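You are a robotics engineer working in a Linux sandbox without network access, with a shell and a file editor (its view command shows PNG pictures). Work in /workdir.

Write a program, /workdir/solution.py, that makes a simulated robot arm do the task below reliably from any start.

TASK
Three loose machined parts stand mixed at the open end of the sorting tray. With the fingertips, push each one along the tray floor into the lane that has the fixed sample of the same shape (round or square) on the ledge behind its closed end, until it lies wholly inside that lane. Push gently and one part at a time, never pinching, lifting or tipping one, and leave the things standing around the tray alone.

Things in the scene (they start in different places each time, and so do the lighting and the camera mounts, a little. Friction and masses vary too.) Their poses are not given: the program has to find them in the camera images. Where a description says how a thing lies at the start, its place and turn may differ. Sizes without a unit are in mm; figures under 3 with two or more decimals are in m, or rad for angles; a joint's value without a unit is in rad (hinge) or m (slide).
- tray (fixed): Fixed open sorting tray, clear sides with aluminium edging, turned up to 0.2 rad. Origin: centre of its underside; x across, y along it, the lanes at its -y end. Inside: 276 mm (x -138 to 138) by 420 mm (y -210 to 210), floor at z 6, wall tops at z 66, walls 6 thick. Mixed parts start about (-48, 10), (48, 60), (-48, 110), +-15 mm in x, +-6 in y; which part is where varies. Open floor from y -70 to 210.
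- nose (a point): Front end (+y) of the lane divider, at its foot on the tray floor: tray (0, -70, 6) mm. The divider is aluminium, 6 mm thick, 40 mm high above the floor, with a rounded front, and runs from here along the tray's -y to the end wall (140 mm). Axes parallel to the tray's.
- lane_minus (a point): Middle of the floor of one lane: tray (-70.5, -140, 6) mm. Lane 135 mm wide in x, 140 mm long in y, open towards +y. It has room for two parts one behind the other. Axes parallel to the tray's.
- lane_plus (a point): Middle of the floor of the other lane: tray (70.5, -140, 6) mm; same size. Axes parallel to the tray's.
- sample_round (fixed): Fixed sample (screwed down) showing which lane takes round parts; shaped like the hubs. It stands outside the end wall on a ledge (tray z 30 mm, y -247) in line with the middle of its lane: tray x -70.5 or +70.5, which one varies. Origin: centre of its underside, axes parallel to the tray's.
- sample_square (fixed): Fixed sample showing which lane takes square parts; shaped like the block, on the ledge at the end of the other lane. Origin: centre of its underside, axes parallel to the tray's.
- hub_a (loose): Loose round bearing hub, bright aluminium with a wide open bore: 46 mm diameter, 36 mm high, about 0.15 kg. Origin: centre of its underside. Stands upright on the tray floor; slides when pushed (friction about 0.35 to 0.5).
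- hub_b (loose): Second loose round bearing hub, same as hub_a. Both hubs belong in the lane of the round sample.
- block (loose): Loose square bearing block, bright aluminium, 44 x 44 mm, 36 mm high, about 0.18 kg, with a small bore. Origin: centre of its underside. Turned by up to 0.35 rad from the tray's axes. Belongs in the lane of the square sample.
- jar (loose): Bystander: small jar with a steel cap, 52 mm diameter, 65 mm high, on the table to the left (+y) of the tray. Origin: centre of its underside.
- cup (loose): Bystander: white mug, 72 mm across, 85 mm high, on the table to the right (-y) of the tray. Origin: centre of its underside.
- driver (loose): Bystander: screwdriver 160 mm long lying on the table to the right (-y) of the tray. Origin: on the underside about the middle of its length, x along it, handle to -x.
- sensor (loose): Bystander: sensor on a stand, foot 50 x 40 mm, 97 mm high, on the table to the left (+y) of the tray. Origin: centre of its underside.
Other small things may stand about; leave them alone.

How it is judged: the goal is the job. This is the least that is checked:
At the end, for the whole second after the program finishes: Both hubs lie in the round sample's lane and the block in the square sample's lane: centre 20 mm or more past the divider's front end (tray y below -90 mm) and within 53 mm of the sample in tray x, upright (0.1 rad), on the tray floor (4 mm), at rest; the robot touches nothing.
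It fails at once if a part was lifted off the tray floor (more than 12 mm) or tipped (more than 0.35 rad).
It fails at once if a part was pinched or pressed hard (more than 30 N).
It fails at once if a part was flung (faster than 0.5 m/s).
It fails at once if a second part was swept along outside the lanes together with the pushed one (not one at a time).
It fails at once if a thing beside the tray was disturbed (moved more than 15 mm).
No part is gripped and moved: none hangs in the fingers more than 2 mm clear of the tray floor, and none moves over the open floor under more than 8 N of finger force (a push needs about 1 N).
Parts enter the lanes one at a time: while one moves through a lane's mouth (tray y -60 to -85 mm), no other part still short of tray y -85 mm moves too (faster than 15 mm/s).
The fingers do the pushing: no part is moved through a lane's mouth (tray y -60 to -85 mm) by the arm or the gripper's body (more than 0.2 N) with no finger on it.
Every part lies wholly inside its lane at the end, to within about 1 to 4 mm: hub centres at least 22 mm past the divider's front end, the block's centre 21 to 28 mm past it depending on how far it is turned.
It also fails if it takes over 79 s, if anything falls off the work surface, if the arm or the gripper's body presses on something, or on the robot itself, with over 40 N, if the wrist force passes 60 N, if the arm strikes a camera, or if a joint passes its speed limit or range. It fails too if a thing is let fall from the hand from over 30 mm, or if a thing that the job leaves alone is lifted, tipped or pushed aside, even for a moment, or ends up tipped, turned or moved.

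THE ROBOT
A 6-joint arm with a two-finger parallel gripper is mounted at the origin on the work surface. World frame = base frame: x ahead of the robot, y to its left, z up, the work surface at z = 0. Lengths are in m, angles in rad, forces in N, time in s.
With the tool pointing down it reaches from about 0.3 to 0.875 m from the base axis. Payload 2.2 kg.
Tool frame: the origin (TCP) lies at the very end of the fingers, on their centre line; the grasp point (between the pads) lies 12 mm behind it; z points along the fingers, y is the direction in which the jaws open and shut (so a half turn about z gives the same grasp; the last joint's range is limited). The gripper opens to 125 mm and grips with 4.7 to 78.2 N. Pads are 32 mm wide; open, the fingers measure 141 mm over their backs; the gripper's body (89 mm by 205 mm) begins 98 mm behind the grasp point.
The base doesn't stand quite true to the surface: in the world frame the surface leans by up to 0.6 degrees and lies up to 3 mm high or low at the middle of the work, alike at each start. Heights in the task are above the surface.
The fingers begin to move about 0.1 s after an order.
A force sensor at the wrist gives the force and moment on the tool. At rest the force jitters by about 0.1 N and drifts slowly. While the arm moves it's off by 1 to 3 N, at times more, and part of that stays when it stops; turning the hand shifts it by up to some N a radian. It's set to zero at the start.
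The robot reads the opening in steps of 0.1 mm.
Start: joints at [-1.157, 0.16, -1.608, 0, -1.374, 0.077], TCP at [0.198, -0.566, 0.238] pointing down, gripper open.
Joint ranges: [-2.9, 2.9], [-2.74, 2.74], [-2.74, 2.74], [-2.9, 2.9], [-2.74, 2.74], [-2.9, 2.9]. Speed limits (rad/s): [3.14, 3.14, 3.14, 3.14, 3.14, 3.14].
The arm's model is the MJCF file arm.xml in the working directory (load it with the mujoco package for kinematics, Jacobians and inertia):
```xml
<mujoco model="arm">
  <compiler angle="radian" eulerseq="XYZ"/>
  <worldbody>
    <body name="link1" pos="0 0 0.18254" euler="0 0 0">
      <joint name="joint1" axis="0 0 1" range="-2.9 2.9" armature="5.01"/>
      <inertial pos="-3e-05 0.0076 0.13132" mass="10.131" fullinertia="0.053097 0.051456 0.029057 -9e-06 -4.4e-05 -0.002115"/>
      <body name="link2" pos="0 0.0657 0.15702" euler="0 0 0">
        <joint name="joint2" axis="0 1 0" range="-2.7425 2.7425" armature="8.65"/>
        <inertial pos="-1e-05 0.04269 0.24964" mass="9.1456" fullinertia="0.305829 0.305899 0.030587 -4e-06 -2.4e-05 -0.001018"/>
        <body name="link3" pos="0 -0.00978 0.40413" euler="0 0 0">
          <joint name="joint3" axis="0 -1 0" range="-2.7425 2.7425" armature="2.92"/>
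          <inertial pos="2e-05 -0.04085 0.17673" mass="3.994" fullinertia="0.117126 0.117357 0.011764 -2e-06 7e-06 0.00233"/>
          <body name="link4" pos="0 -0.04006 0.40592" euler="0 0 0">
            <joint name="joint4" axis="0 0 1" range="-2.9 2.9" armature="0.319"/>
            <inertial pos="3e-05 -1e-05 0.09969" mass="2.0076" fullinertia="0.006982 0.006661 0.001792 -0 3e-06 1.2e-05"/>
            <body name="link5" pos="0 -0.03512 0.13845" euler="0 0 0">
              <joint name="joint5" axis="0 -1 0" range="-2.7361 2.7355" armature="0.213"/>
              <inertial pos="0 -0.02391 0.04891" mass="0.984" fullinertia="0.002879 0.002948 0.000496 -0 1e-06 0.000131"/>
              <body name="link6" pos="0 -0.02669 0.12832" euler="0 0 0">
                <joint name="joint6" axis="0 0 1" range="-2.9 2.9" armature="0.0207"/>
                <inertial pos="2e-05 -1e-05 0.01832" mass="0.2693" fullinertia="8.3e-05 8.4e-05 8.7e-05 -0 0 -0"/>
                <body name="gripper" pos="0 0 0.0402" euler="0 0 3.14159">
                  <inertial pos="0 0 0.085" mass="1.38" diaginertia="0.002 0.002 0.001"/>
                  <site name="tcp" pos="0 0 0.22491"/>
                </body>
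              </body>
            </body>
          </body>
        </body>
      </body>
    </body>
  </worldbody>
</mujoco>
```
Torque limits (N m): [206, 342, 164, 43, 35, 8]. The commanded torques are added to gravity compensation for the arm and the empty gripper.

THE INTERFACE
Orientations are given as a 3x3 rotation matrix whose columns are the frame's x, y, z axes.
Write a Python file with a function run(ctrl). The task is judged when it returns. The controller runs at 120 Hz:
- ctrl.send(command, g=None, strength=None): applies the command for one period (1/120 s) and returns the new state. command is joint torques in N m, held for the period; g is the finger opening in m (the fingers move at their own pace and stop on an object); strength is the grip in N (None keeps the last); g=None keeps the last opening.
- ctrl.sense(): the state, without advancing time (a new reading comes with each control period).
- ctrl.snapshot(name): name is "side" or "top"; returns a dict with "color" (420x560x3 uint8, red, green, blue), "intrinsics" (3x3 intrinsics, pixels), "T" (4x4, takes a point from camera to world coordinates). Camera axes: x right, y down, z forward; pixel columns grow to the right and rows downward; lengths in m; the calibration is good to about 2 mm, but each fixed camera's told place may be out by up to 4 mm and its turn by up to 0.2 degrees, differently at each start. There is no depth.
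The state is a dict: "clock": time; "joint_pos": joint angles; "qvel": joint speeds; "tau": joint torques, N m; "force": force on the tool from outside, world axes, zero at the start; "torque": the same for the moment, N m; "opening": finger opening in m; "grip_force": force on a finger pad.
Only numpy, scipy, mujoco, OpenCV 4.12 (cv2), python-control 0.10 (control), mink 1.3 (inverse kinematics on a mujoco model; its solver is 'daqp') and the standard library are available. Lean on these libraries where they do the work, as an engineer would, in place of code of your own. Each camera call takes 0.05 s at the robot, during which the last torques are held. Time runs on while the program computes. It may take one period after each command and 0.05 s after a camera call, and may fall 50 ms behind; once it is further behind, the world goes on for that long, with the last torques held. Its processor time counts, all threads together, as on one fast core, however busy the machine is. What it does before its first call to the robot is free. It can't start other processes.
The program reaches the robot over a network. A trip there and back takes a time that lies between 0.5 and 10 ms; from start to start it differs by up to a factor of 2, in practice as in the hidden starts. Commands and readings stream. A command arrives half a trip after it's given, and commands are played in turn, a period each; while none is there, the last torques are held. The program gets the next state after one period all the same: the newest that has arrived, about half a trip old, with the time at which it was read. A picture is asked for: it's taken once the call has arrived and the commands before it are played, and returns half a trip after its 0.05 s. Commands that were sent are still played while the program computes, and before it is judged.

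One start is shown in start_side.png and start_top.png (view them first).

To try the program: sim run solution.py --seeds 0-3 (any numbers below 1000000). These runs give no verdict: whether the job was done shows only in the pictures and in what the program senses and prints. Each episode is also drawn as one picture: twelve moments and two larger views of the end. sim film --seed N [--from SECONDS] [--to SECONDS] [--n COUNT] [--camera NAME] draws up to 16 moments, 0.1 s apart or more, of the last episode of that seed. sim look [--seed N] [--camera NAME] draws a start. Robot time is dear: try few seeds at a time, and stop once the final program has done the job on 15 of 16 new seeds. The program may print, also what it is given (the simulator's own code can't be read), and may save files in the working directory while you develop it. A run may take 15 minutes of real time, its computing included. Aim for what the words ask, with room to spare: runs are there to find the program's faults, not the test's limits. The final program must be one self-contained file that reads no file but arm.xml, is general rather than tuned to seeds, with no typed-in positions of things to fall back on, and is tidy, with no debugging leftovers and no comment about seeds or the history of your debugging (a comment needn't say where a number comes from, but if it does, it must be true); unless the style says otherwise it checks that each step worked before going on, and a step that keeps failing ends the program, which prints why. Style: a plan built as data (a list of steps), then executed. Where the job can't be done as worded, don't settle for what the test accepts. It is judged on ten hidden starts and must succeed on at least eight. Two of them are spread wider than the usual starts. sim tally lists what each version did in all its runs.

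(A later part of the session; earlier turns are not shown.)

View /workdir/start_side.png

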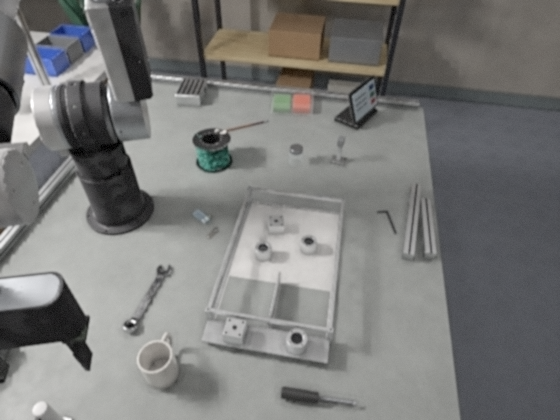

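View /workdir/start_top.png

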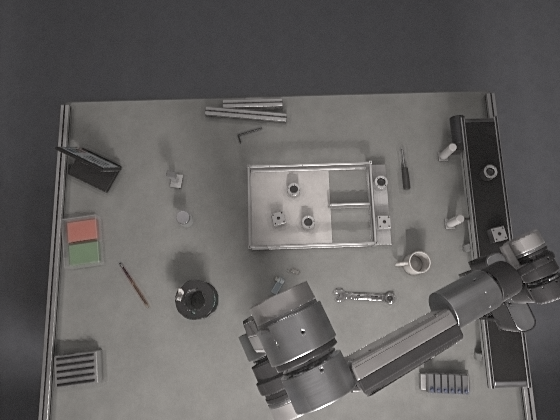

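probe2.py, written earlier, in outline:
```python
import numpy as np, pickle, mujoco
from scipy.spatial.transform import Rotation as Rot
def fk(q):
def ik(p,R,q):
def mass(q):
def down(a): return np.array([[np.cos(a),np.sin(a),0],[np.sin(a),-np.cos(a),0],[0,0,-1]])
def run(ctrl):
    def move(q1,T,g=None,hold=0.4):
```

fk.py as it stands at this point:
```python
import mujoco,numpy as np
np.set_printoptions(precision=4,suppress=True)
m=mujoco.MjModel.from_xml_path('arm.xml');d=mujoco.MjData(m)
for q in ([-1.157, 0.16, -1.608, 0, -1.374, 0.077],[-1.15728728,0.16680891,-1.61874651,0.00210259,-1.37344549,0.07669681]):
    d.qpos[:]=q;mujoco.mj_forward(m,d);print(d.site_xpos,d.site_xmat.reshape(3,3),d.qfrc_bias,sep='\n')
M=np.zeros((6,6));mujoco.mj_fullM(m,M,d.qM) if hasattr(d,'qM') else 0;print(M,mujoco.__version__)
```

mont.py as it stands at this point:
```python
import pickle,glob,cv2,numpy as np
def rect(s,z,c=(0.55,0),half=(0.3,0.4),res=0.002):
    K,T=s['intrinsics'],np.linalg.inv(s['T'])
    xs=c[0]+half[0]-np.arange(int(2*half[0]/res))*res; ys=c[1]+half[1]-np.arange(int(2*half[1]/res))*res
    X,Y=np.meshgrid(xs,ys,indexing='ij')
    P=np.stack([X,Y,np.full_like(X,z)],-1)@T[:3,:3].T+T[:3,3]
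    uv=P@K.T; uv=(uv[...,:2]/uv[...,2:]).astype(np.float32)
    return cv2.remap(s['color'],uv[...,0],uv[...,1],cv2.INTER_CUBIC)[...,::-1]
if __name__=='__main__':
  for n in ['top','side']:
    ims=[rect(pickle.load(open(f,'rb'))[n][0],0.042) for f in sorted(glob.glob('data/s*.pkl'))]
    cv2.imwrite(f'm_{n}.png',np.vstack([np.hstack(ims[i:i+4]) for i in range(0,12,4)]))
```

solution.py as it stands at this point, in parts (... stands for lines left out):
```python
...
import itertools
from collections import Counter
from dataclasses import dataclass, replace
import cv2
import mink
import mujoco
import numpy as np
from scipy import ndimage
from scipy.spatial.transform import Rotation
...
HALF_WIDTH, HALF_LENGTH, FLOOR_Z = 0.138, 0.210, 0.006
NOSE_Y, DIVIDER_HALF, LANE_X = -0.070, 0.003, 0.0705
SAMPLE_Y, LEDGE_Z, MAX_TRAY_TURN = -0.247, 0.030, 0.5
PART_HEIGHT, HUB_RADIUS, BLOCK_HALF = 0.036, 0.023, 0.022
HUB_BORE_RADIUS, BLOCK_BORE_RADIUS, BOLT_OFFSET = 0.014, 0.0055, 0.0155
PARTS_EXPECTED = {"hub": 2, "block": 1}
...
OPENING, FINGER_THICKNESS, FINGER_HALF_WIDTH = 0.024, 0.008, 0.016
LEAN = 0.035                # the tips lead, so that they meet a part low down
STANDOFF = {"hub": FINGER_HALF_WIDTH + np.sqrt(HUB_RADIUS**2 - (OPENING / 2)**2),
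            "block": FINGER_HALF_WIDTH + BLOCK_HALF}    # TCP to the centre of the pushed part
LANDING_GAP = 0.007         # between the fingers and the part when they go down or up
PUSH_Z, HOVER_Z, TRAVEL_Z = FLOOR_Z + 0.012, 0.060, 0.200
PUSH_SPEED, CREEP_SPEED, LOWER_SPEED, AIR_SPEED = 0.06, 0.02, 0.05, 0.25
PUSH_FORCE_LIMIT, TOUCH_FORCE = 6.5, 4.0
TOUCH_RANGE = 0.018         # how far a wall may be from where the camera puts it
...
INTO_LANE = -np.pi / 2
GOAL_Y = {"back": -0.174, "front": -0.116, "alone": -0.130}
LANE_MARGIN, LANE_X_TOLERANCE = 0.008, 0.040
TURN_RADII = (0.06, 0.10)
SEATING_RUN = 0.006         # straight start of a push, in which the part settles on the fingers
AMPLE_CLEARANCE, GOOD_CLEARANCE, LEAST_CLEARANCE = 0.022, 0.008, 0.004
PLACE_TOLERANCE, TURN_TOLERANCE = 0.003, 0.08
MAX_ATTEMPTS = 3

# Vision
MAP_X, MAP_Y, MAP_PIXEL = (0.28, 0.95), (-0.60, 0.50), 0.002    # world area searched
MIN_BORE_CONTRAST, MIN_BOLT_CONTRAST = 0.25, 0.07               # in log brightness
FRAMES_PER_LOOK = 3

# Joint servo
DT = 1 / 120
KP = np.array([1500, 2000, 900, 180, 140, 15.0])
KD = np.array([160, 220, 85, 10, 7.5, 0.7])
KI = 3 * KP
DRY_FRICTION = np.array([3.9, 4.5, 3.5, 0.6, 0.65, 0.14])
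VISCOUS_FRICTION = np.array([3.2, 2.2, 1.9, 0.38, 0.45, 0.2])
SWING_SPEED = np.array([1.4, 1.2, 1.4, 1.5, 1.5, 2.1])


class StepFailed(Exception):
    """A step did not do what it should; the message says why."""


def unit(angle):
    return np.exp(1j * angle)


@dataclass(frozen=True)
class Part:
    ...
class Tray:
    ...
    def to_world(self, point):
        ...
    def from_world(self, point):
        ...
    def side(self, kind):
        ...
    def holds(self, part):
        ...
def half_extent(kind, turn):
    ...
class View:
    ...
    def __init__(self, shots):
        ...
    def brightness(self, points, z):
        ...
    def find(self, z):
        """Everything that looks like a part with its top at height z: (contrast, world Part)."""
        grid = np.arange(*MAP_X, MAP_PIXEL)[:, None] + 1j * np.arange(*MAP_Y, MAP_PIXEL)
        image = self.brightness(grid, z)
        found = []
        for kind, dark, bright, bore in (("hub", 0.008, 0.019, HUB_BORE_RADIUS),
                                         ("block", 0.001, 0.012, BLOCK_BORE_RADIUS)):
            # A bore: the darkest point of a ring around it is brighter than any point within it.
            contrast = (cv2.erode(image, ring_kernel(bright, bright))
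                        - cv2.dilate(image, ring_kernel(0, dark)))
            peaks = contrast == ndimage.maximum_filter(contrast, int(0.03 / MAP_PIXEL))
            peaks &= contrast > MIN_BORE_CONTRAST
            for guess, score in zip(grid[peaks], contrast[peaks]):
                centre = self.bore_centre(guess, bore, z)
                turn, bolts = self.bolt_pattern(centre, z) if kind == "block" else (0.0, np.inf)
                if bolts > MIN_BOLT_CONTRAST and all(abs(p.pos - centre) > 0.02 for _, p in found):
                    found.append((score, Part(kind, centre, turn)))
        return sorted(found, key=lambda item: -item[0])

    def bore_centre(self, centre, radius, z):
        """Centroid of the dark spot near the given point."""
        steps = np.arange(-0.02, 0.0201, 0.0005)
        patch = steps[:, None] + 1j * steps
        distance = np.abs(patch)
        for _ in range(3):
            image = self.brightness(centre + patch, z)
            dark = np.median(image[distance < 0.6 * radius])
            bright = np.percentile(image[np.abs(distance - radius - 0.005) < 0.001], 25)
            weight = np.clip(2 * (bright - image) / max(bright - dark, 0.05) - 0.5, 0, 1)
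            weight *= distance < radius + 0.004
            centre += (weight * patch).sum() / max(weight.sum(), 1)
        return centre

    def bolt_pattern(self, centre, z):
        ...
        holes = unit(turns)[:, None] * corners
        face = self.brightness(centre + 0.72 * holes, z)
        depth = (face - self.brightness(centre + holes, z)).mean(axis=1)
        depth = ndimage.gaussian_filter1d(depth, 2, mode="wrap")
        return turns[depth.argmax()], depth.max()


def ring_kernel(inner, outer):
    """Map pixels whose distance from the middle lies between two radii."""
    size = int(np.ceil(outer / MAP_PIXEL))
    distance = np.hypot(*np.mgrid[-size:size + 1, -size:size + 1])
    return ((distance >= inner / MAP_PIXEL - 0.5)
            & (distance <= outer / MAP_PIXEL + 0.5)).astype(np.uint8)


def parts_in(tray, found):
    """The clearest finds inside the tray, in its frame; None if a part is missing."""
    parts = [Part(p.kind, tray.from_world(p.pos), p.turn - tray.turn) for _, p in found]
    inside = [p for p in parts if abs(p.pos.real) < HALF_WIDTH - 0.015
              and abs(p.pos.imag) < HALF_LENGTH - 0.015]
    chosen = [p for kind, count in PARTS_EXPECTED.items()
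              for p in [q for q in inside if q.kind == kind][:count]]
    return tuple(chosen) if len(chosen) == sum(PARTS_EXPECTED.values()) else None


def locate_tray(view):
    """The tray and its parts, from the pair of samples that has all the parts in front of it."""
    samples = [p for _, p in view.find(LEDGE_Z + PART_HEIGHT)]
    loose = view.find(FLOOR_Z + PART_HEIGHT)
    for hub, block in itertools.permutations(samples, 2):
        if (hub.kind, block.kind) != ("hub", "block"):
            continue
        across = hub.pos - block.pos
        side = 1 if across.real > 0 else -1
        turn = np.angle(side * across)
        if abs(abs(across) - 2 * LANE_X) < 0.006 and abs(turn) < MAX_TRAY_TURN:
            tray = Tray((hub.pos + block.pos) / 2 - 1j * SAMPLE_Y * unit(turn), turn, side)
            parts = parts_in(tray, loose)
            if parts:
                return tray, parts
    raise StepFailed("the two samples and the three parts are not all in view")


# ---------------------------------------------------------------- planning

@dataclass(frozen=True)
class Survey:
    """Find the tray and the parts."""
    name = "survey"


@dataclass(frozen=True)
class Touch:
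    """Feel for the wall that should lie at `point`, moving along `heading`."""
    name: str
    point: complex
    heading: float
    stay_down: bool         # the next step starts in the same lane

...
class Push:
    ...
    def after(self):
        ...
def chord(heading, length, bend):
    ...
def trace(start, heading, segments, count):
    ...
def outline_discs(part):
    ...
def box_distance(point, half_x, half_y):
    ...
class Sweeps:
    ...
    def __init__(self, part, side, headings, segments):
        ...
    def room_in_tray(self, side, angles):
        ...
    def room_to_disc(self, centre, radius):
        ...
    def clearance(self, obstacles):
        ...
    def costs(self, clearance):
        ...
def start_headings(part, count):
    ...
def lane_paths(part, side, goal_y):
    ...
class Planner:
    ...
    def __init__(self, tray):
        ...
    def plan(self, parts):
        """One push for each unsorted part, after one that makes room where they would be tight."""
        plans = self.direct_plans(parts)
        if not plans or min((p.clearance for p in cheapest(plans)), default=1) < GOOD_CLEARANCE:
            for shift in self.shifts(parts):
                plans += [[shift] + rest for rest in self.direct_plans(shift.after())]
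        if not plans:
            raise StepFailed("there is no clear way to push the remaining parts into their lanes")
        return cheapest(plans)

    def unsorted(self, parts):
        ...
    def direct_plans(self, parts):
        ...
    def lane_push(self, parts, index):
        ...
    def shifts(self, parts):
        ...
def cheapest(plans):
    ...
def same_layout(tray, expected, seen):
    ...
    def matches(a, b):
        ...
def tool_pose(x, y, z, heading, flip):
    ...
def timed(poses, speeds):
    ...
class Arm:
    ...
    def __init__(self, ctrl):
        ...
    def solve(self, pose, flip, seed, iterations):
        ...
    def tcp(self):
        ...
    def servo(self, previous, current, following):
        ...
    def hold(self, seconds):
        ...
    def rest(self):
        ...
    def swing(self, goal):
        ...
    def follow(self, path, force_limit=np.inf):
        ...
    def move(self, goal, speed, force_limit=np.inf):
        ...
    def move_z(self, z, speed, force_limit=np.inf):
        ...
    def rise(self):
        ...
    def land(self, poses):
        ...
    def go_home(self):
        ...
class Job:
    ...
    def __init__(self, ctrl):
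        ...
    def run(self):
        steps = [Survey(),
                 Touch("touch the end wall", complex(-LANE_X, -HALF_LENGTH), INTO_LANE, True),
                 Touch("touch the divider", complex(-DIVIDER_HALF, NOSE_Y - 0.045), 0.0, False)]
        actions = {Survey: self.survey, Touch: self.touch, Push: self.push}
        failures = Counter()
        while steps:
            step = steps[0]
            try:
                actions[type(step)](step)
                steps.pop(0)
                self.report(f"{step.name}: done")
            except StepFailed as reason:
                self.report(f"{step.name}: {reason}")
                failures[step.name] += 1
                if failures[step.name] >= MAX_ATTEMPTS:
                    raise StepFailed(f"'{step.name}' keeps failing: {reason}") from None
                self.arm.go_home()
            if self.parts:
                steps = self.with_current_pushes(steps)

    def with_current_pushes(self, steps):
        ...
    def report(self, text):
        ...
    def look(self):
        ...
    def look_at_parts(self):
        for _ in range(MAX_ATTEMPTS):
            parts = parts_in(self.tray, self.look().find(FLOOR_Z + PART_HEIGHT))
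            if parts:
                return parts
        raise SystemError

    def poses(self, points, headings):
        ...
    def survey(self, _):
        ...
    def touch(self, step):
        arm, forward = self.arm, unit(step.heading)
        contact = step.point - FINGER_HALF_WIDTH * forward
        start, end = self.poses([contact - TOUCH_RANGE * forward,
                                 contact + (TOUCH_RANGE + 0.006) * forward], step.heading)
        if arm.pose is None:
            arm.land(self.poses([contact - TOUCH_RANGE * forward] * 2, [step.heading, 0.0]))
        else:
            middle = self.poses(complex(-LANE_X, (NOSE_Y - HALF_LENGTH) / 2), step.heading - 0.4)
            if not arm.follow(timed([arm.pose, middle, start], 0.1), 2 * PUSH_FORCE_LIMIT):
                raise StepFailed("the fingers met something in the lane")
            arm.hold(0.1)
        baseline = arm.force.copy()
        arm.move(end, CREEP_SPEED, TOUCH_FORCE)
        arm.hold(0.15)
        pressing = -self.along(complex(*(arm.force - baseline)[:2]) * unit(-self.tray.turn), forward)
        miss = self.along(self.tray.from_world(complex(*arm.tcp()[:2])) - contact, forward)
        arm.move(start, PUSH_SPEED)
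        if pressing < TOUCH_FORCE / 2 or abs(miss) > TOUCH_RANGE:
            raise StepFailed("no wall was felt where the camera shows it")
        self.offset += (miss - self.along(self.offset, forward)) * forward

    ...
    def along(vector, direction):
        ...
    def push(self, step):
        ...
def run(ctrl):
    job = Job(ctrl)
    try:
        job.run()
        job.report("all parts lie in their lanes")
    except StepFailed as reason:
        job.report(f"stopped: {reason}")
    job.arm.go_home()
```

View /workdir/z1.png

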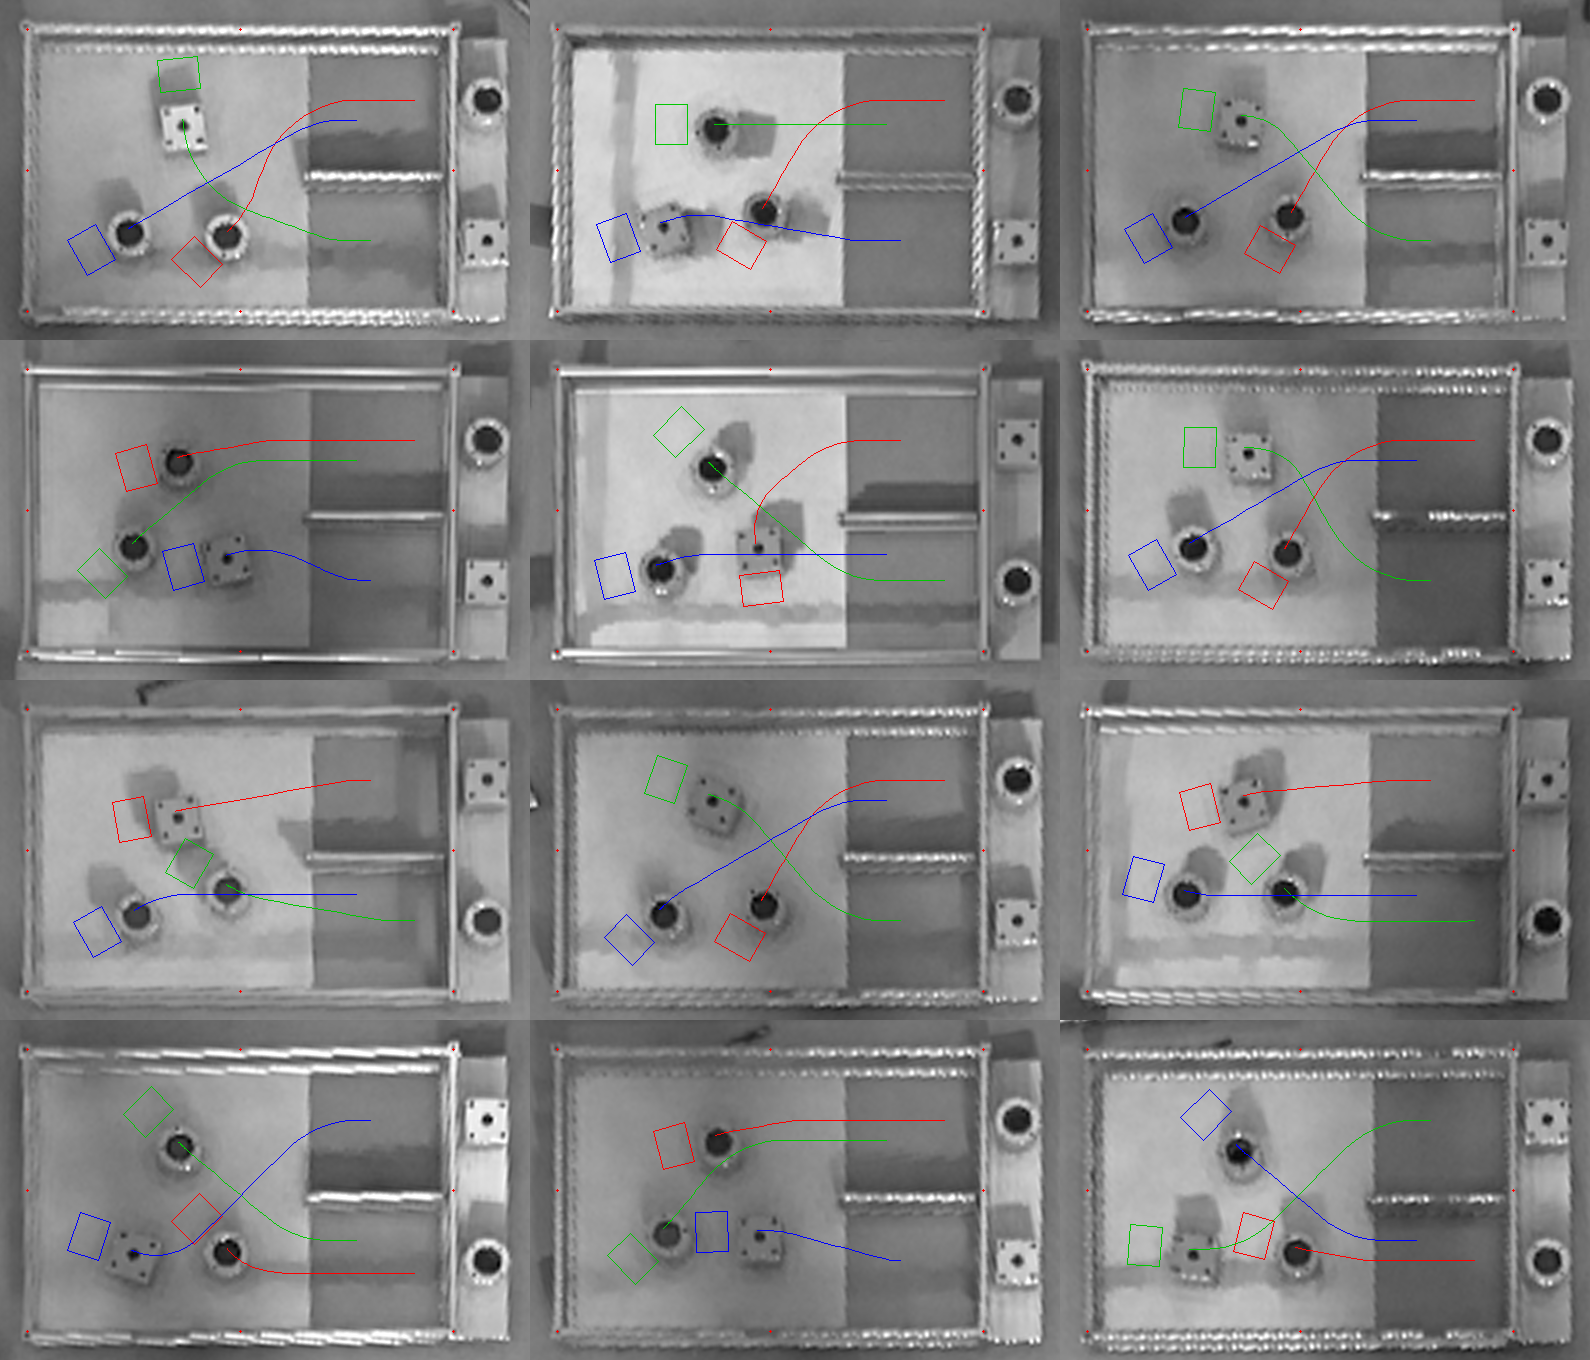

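```bash
cd /workdir; python - <<'E'
s=open('solution.py').read()
def rep(a,b):
    global s
    assert s.count(a)==1,a
    s=s.replace(a,b)
rep('''        image = self.brightness(grid, z)
        found = []
        for kind, dark, bright, bore in (("hub", 0.008, 0.019, HUB_BORE_RADIUS),
                                         ("block", 0.001, 0.012, BLOCK_BORE_RADIUS)):
            # A bore: the darkest point of a ring around it is brighter than any point within it.
            contrast = (cv2.erode(image, ring_kernel(bright, bright))
                        - cv2.dilate(image, ring_kernel(0, dark)))
''','''        image = self.brightness(grid, z)
        found = []
        for kind, bore in (("hub", HUB_BORE_RADIUS), ("block", BLOCK_BORE_RADIUS)):
            # A bore: the darkest quarter of a ring around it is brighter than all its inside.
            ring = [cv2.filter2D(image, -1, kernel) for kernel in ring_quarters(bore + 0.005)]
            inside = cv2.dilate(image, disc(max(bore - 0.006, 0)))
            contrast = np.min(ring, axis=0) - inside
''')
rep('''all(abs(p.pos - centre) > 0.02 for _, p in found):
                    found.append((score, Part(kind, centre, turn)))
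        return sorted(found, key=lambda item: -item[0])''','''True:
                    found.append((score, Part(kind, centre, turn)))
        found.sort(key=lambda item: -item[0])
        distinct = []
        for _, part in found:
            if all(abs(part.pos - other.pos) > 0.035 for other in distinct):
                distinct.append(part)
        return distinct''')
rep(" and True:",":")
rep("at height z: (contrast, world Part).","at height z, clearest first.")
a=s.index('def ring_kernel');b=s.index('def parts_in')
s=s[:a]+'''def disc(radius):
    size = 2 * round(radius / MAP_PIXEL) + 1
    return cv2.getStructuringElement(cv2.MORPH_ELLIPSE, (size, size))


def ring_quarters(radius):
    """Averaging kernels for eight overlapping quarters of a thin ring."""
    size = round(radius / MAP_PIXEL) + 1
    steps = np.arange(-size, size + 1) * MAP_PIXEL
    patch = steps[:, None] + 1j * steps
    ring = np.maximum(1 - np.abs(np.abs(patch) - radius) / MAP_PIXEL, 0)
    quarters = [ring * (np.abs(np.angle(patch * unit(k * np.pi / 4))) < np.pi / 4)
                for k in range(8)]
    return [quarter / quarter.sum() for quarter in quarters]


'''+s[b:]
rep("p.turn - tray.turn) for _, p in found]","p.turn - tray.turn) for p in found]")
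rep("[p for _, p in view.find(LEDGE_Z + PART_HEIGHT)]","view.find(LEDGE_Z + PART_HEIGHT)")
rep("0.25, 0.07               #","0.25, 0.2                #")
rep('''    stay_down: bool         # the next step starts in the same lane
''','')
rep("INTO_LANE, True),","INTO_LANE),");rep("0.0, False)]","0.0)]")
rep("step.heading - 0.4)","step.heading)")
rep('''def unit(angle):''','''class GiveUp(Exception):
    """The job can't go on; the message says why."""


def unit(angle):''')
rep('raise StepFailed("there is no clear','raise GiveUp("there is no clear')
rep('''raise StepFailed(f"'{step.name}' keeps''','''raise GiveUp(f"'{step.name}' keeps''')
rep("raise SystemError",'raise GiveUp("the three parts can no longer all be seen in the tray")')
rep('''    except StepFailed as reason:
        job.report(f"stopped''','''    except GiveUp as reason:
        job.report(f"stopped''')
open('solution.py','w').write(s)
E
cat > tv2.py <<'E'
import pickle,glob,time,numpy as np,cv2,sys
src=open('solution.py').read().replace("        distinct = []\n","        distinct = []; self.raw=found\n").replace("= 0.25, 0.2 ","= 0.08, 0.1 ")
import types;S=types.ModuleType('S');sys.modules['S']=S;exec(src,S.__dict__)
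for f in sorted(glob.glob('data/s*.pkl')):
    D=pickle.load(open(f,'rb'));v=S.View(D['top']);tray,parts=S.locate_tray(v)
    print(f,[(p.kind[0],round(float(s),2),round(float(v.bolt_pattern(p.pos,.042)[1]),2) if p.kind=='block' else '') for s,p in v.raw if abs(tray.from_world(p.pos).real)<.123 and -.28<tray.from_world(p.pos).imag<.195][:9])
E
python tv2.py
cat > mc.py <<'E'
import numpy as np,time,solution as S
rng=np.random.default_rng(0)
for name,(dx,dy,dt) in dict(usual=(.015,.006,.35),wide=(.025,.011,.55)).items():
    R=[];fail=0
    for n in range(150):
        kinds=rng.permutation(['hub','hub','block']);ex=n%2
        u=lambda:rng.choice([-1,1]) if ex else rng.uniform(-1,1)
        parts=tuple(S.Part(str(k),complex(c)+dx*u()+1j*dy*u(),dt*u()) for k,c in zip(kinds,(-.048+.01j,.048+.06j,-.048+.11j)))
        tray=S.Tray(0j,0,rng.choice([-1,1]));t=time.process_time()
        try:
            p=S.Planner(tray).plan(parts);R.append((len(p),min(x.clearance for x in p)*1e3,time.process_time()-t,sum(x.segments[:,0].sum() for x in p)))
        except S.GiveUp: fail+=1;print(parts,tray.round_side)
    R=np.array(R);print(name,'fail',fail,'shifts',(R[:,0]>3).sum(),'clear',np.percentile(R[:,1],[0,5,25,50]).round(1),'time',R[:,2].max(),'len',R[:,3].max())
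E
python mc.py
```

```text
data/s00.pkl [('b', 1.97, 0.79), ('b', 1.86, 0.82), ('h', 1.03, ''), ('h', 0.96, ''), ('h', 0.82, ''), ('b', 0.67, 0.34), ('b', 0.4, 0.14), ('b', 0.35, 0.28), ('b', 0.29, 0.26)]
data/s01.pkl [('b', 1.61, 0.52), ('b', 1.46, 0.63), ('h', 0.92, ''), ('h', 0.85, ''), ('b', 0.75, 0.15), ('h', 0.67, ''), ('b', 0.62, 0.23), ('b', 0.61, 0.24), ('b', 0.57, 0.27)]
data/s02.pkl [('b', 1.53, 0.67), ('b', 1.51, 0.58), ('h', 1.04, ''), ('b', 0.86, 0.28), ('h', 0.81, ''), ('h', 0.74, ''), ('b', 0.57, 0.24), ('b', 0.53, 0.19), ('b', 0.5, 0.17)]
data/s03.pkl [('b', 1.82, 0.67), ('b', 1.65, 0.53), ('h', 1.03, ''), ('h', 0.77, ''), ('b', 0.61, 0.12), ('b', 0.61, 0.33), ('b', 0.6, 0.4), ('h', 0.46, ''), ('b', 0.38, 0.22)]
data/s04.pkl [('b', 1.71, 0.58), ('b', 1.51, 0.59), ('h', 1.15, ''), ('h', 1.07, ''), ('h', 0.86, ''), ('b', 0.25, 0.23), ('b', 0.23, 0.42), ('b', 0.23, 0.4), ('b', 0.22, 0.3)]
data/s05.pkl [('b', 2.79, 0.58), ('b', 2.53, 0.78), ('h', 1.07, ''), ('h', 0.95, ''), ('h', 0.87, ''), ('b', 0.5, 0.29), ('b', 0.36, 0.2), ('b', 0.3, 0.16), ('b', 0.27, 0.47)]
data/s06.pkl [('b', 1.22, 0.58), ('b', 1.22, 0.62), ('h', 0.88, ''), ('h', 0.66, ''), ('b', 0.65, 0.29), ('h', 0.65, ''), ('b', 0.57, 0.26), ('b', 0.54, 0.18), ('b', 0.35, 0.12)]
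data/s07.pkl [('b', 1.86, 0.63), ('b', 1.55, 0.63), ('h', 1.1, ''), ('h', 0.82, ''), ('h', 0.76, ''), ('b', 0.7, 0.33), ('b', 0.62, 0.25), ('b', 0.61, 0.33), ('b', 0.54, 0.2)]
data/s08.pkl [('b', 1.46, 0.64), ('b', 1.45, 0.6), ('h', 1.26, ''), ('h', 1.15, ''), ('h', 0.92, ''), ('b', 0.81, 0.32), ('b', 0.75, 0.12), ('b', 0.63, 0.27), ('b', 0.62, 0.24)]
usual fail 0 shifts 0 clear [ 8.4  9.9 15.4 15.4] time 0.21502061000000028 len 0.7675710959052896
(Part(kind='hub', pos=np.complex128(-0.023+0.020999999999999998j), turn=np.float64(-0.55)), Part(kind='hub', pos=np.complex128(0.023+0.071j), turn=np.float64(-0.55)), Part(kind='block', pos=np.complex128(-0.023+0.099j), turn=np.float64(0.55))) -1
(Part(kind='block', pos=np.complex128(-0.023+0.020999999999999998j), turn=np.float64(-0.55)), Part(kind='hub', pos=np.complex128(0.023+0.049j), turn=np.float64(0.55)), Part(kind='hub', pos=np.complex128(-0.023+0.121j), turn=np.float64(-0.55))) -1
(Part(kind='block', pos=np.complex128(-0.023+0.020999999999999998j), turn=np.float64(-0.55)), Part(kind='hub', pos=np.complex128(0.023+0.049j), turn=np.float64(-0.55)), Part(kind='hub', pos=np.complex128(-0.023+0.099j), turn=np.float64(-0.55))) -1
(Part(kind='hub', pos=np.complex128(-0.023+0.020999999999999998j), turn=np.float64(-0.55)), Part(kind='block', pos=np.complex128(0.023+0.049j), turn=np.float64(-0.55)), Part(kind='hub', pos=np.complex128(-0.023+0.121j), turn=np.float64(0.55))) 1
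wide fail 4 shifts 11 clear [ 6.4  8.9 15.2 15.4] time 2.551675589999995 len 0.8158060330493871
Traceback (most recent call last):
  File "/workdir/tv2.py", line 5, in <module>
    D=pickle.load(open(f,'rb'));v=S.View(D['top']);tray,parts=S.locate_tray(v)
                                                              ~~~~~~~~~~~~~^^^
  File "<string>", line 221, in locate_tray
S.StepFailed: the two samples and the three parts are not all in view
```

```bash
cd /workdir; python - <<'E'
s=open('solution.py').read()
def rep(a,b):
    global s
    assert s.count(a)==1,a
    s=s.replace(a,b)
rep("disc(max(bore - 0.006, 0))","disc(max(bore - 0.006, MAP_PIXEL))")
rep('''            peaks &= contrast > MIN_BORE_CONTRAST
            for guess, score in zip(grid[peaks], contrast[peaks]):
''','''            peaks &= contrast > MIN_BORE_CONTRAST
            for guess in grid[peaks][np.argsort(-contrast[peaks])]:
''')
a=s.index("                if bolts > MIN_BOLT");b=s.index("    def bore_centre")
s=s[:a]+'''                if bolts > MIN_BOLT_CONTRAST and all(abs(centre - p.pos) > 0.035 for p in found):
                    found.append(Part(kind, centre, turn))
        return found

'''+s[b:]
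rep("at height z, clearest first.","at height z, clearest of a kind first.")
open('solution.py','w').write(s)
E
cat > tv2.py <<'E'
import pickle,glob,time,numpy as np,cv2,sys
src=open('solution.py').read().replace("found.append(Part(kind, centre, turn))","found.append(Part(kind, centre, turn));self.raw.append((contrast[grid==guess][0],found[-1]))").replace("        found = []\n","        found = [];self.raw=[]\n").replace("= 0.25, 0.2 ","= 0.08, 0.1 ")
import types;S=types.ModuleType('S');sys.modules['S']=S;exec(src,S.__dict__)
for f in sorted(glob.glob('data/s*.pkl')):
    D=pickle.load(open(f,'rb'));v=S.View(D['top']);tray,parts=S.locate_tray(v)
    print(f,[(p.kind[0],round(float(s),2),round(float(v.bolt_pattern(p.pos,.042)[1]),2) if p.kind=='block' else '') for s,p in v.raw if abs(tray.from_world(p.pos).real)<.123 and -.28<tray.from_world(p.pos).imag<.195][:9])
E
python tv2.py
cat > dbg.txt <<'E'


import pickle, os
_run = run
def run(ctrl):
    log=[];looks=[]
    sv=Arm.servo
    def servo(self,a,b,c):
        s=self.state;sv(self,a,b,c);log.append((s['clock'],s['joint_pos'],b,s['force'],self.force.copy(),self.pose))
    Arm.servo=servo
    lk=Job.look
    def look(self):
        v=lk(self);looks.append(v.__dict__);return v
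    Job.look=look
    ps=Job.push
    def push(self,step):
        try: ps(self,step)
        finally:
            g=step.after()
            print('   clear %.0f off %s'%(step.clearance*1e3,np.round(self.offset*1e3,1)),[(a.kind[0]+'*'*(i==step.index),str(np.round(a.pos*1e3)),str(np.round(min((b.pos-a.pos for b in self.parts if b.kind==a.kind),key=abs)*1e3,1))) for i,a in enumerate(g)],'%.2f'%self.parts[2].turn)
    Job.push=push
    try:_run(ctrl)
    finally:pickle.dump((log,looks),open(f'logs/l{len(os.listdir("logs")):02d}.pkl','wb'))
E
mkdir -p logs; cat solution.py dbg.txt > dev.py; sim run dev.py --seeds 4
```

```text
data/s00.pkl [('h', 1.03, ''), ('h', 0.96, ''), ('h', 0.82, ''), ('b', 1.25, 0.79), ('b', 1.18, 0.82), ('b', 0.13, 0.23), ('b', 0.11, 0.16)]
data/s01.pkl [('h', 0.92, ''), ('h', 0.85, ''), ('h', 0.67, ''), ('b', 1.02, 0.63), ('b', 0.97, 0.52), ('b', 0.12, 0.12), ('b', 0.1, 0.18), ('b', 0.09, 0.16)]
data/s02.pkl [('h', 1.04, ''), ('h', 0.81, ''), ('h', 0.74, ''), ('b', 1.09, 0.67), ('b', 0.95, 0.58), ('b', 0.15, 0.15), ('b', 0.11, 0.1), ('b', 0.08, 0.14), ('b', 0.08, 0.29)]
data/s03.pkl [('h', 1.03, ''), ('h', 0.77, ''), ('h', 0.46, ''), ('b', 1.22, 0.67), ('b', 1.09, 0.53)]
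data/s04.pkl [('h', 1.15, ''), ('h', 1.07, ''), ('h', 0.86, ''), ('b', 1.09, 0.58), ('b', 1.0, 0.59), ('b', 0.13, 0.15), ('b', 0.1, 0.17), ('b', 0.09, 0.21)]
data/s05.pkl [('h', 1.07, ''), ('h', 0.95, ''), ('h', 0.87, ''), ('b', 1.56, 0.78), ('b', 1.1, 0.58), ('b', 0.13, 0.2), ('b', 0.13, 0.15), ('b', 0.09, 0.31)]
data/s06.pkl [('h', 0.88, ''), ('h', 0.66, ''), ('h', 0.65, ''), ('h', 0.08, ''), ('b', 0.97, 0.58), ('b', 0.91, 0.62), ('b', 0.1, 0.17), ('b', 0.08, 0.25), ('b', 0.08, 0.1)]
data/s07.pkl [('h', 1.1, ''), ('h', 0.82, ''), ('h', 0.76, ''), ('h', 0.09, ''), ('b', 1.22, 0.63), ('b', 1.16, 0.63), ('b', 0.1, 0.3), ('b', 0.09, 0.21), ('b', 0.08, 0.29)]
data/s08.pkl [('h', 1.26, ''), ('h', 1.15, ''), ('h', 0.92, ''), ('b', 1.17, 0.6), ('b', 1.05, 0.64), ('b', 0.09, 0.13), ('b', 0.09, 0.16)]
data/s09.pkl [('h', 1.1, ''), ('h', 0.88, ''), ('h', 0.62, ''), ('b', 1.33, 0.72), ('b', 1.31, 0.82), ('b', 0.14, 0.28), ('b', 0.13, 0.14), ('b', 0.1, 0.13), ('b', 0.09, 0.26)]
data/s10.pkl [('h', 1.18, ''), ('h', 0.79, ''), ('h', 0.46, ''), ('b', 1.12, 0.6), ('b', 0.85, 0.51), ('b', 0.13, 0.11), ('b', 0.12, 0.12), ('b', 0.11, 0.22), ('b', 0.1, 0.25)]
data/s11.pkl [('h', 0.88, ''), ('h', 0.79, ''), ('h', 0.69, ''), ('b', 1.18, 0.62), ('b', 1.07, 0.5)]
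seed 4: stopped at 79.00 s: out of time (79.0 s, 0.37 s of it while the program computed)
  peaks (forces smoothed over 0.04 s; joint_speed as a share of its limit): {'wrist_N': 31.06, 'joint_speed': 0.82}
  printed:
      0.0 s  survey: done
      6.4 s  touch the end wall: done
     10.8 s  touch the divider: done
       clear 26 off (4.5+2.1j) [('h', '(-33+111j)', '(-0-0j)'), ('h*', '(70-174j)', '(-0.5+1j)'), ('b', '(63+56j)', '-0j')] -0.01
     24.1 s  push a hub into its lane: done
       clear 20 off (4.5+2.1j) [('h', '(-33+111j)', '(-0-0j)'), ('h', '(70-174j)', '(-0.5+1j)'), ('b*', '(-70-130j)', '(-0.8+0.4j)')] -0.01
     38.0 s  push a block into its lane: done
       clear 15 off (4.5+2.1j) [('h*', '(50-116j)', '(19.5-57j)'), ('h', '(70-174j)', '(-0.5+1j)'), ('b', '(-70-130j)', '(-0.8+0.4j)')] -0.01
     60.5 s  push a hub into its lane: the part ended 60 mm from its goal
       clear 15 off (4.5+2.1j) [('h*', '(50-116j)', '(19.5-57j)'), ('h', '(70-174j)', '(-0.5+1j)'), ('b', '(-70-130j)', '(-0.8+0.4j)')] -0.01
seed 4 drawn, picture: /workdir/pics/film_14_4.png
1 run
```

View /workdir/pics/film_14_4.png

```bash
cd /workdir; cat > pl.py <<'E'
import pickle,sys,numpy as np,matplotlib;matplotlib.use('Agg');import matplotlib.pyplot as plt,cv2
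from probe2 import fk
log,looks=pickle.load(open(sys.argv[1],'rb'))
t=np.array([l[0] for l in log]);P=np.array([fk(l[1])[0] for l in log]);R=np.array([fk(l[2])[0] for l in log])
f,ax=plt.subplots(4,1,figsize=(20,12),sharex=True)
ax[0].plot(t,P);ax[1].plot(t,(R-P)*1e3);ax[1].set_ylim(-5,5);ax[2].plot(t,[l[4] for l in log]);ax[2].set_ylim(-12,12);ax[3].plot(t,[l[1] for l in log])
for a in ax:a.grid()
plt.tight_layout();plt.savefig('z1.png',dpi=85)
cv2.imwrite('z2.png',np.hstack([cv2.resize(l['grey'][90:290,170:440],None,fx=2,fy=2) for l in (looks[0],looks[-2],looks[-1])]).astype(np.uint8))
E
ls logs; python pl.py logs/l00.pkl
```

View /workdir/z1.png

View /workdir/z2.png

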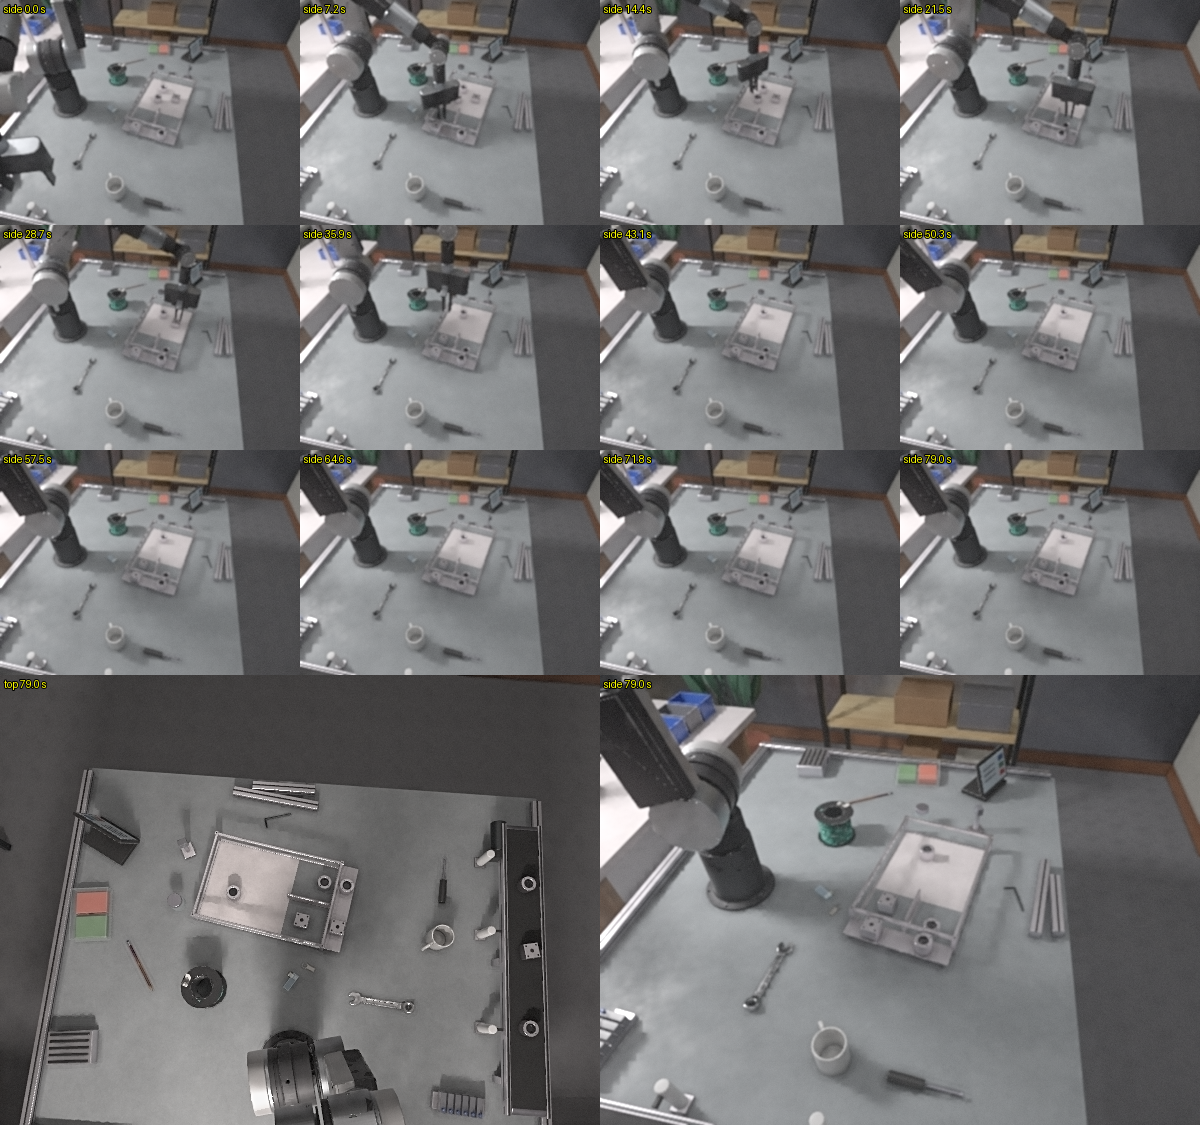

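```text
l00.pkl
```

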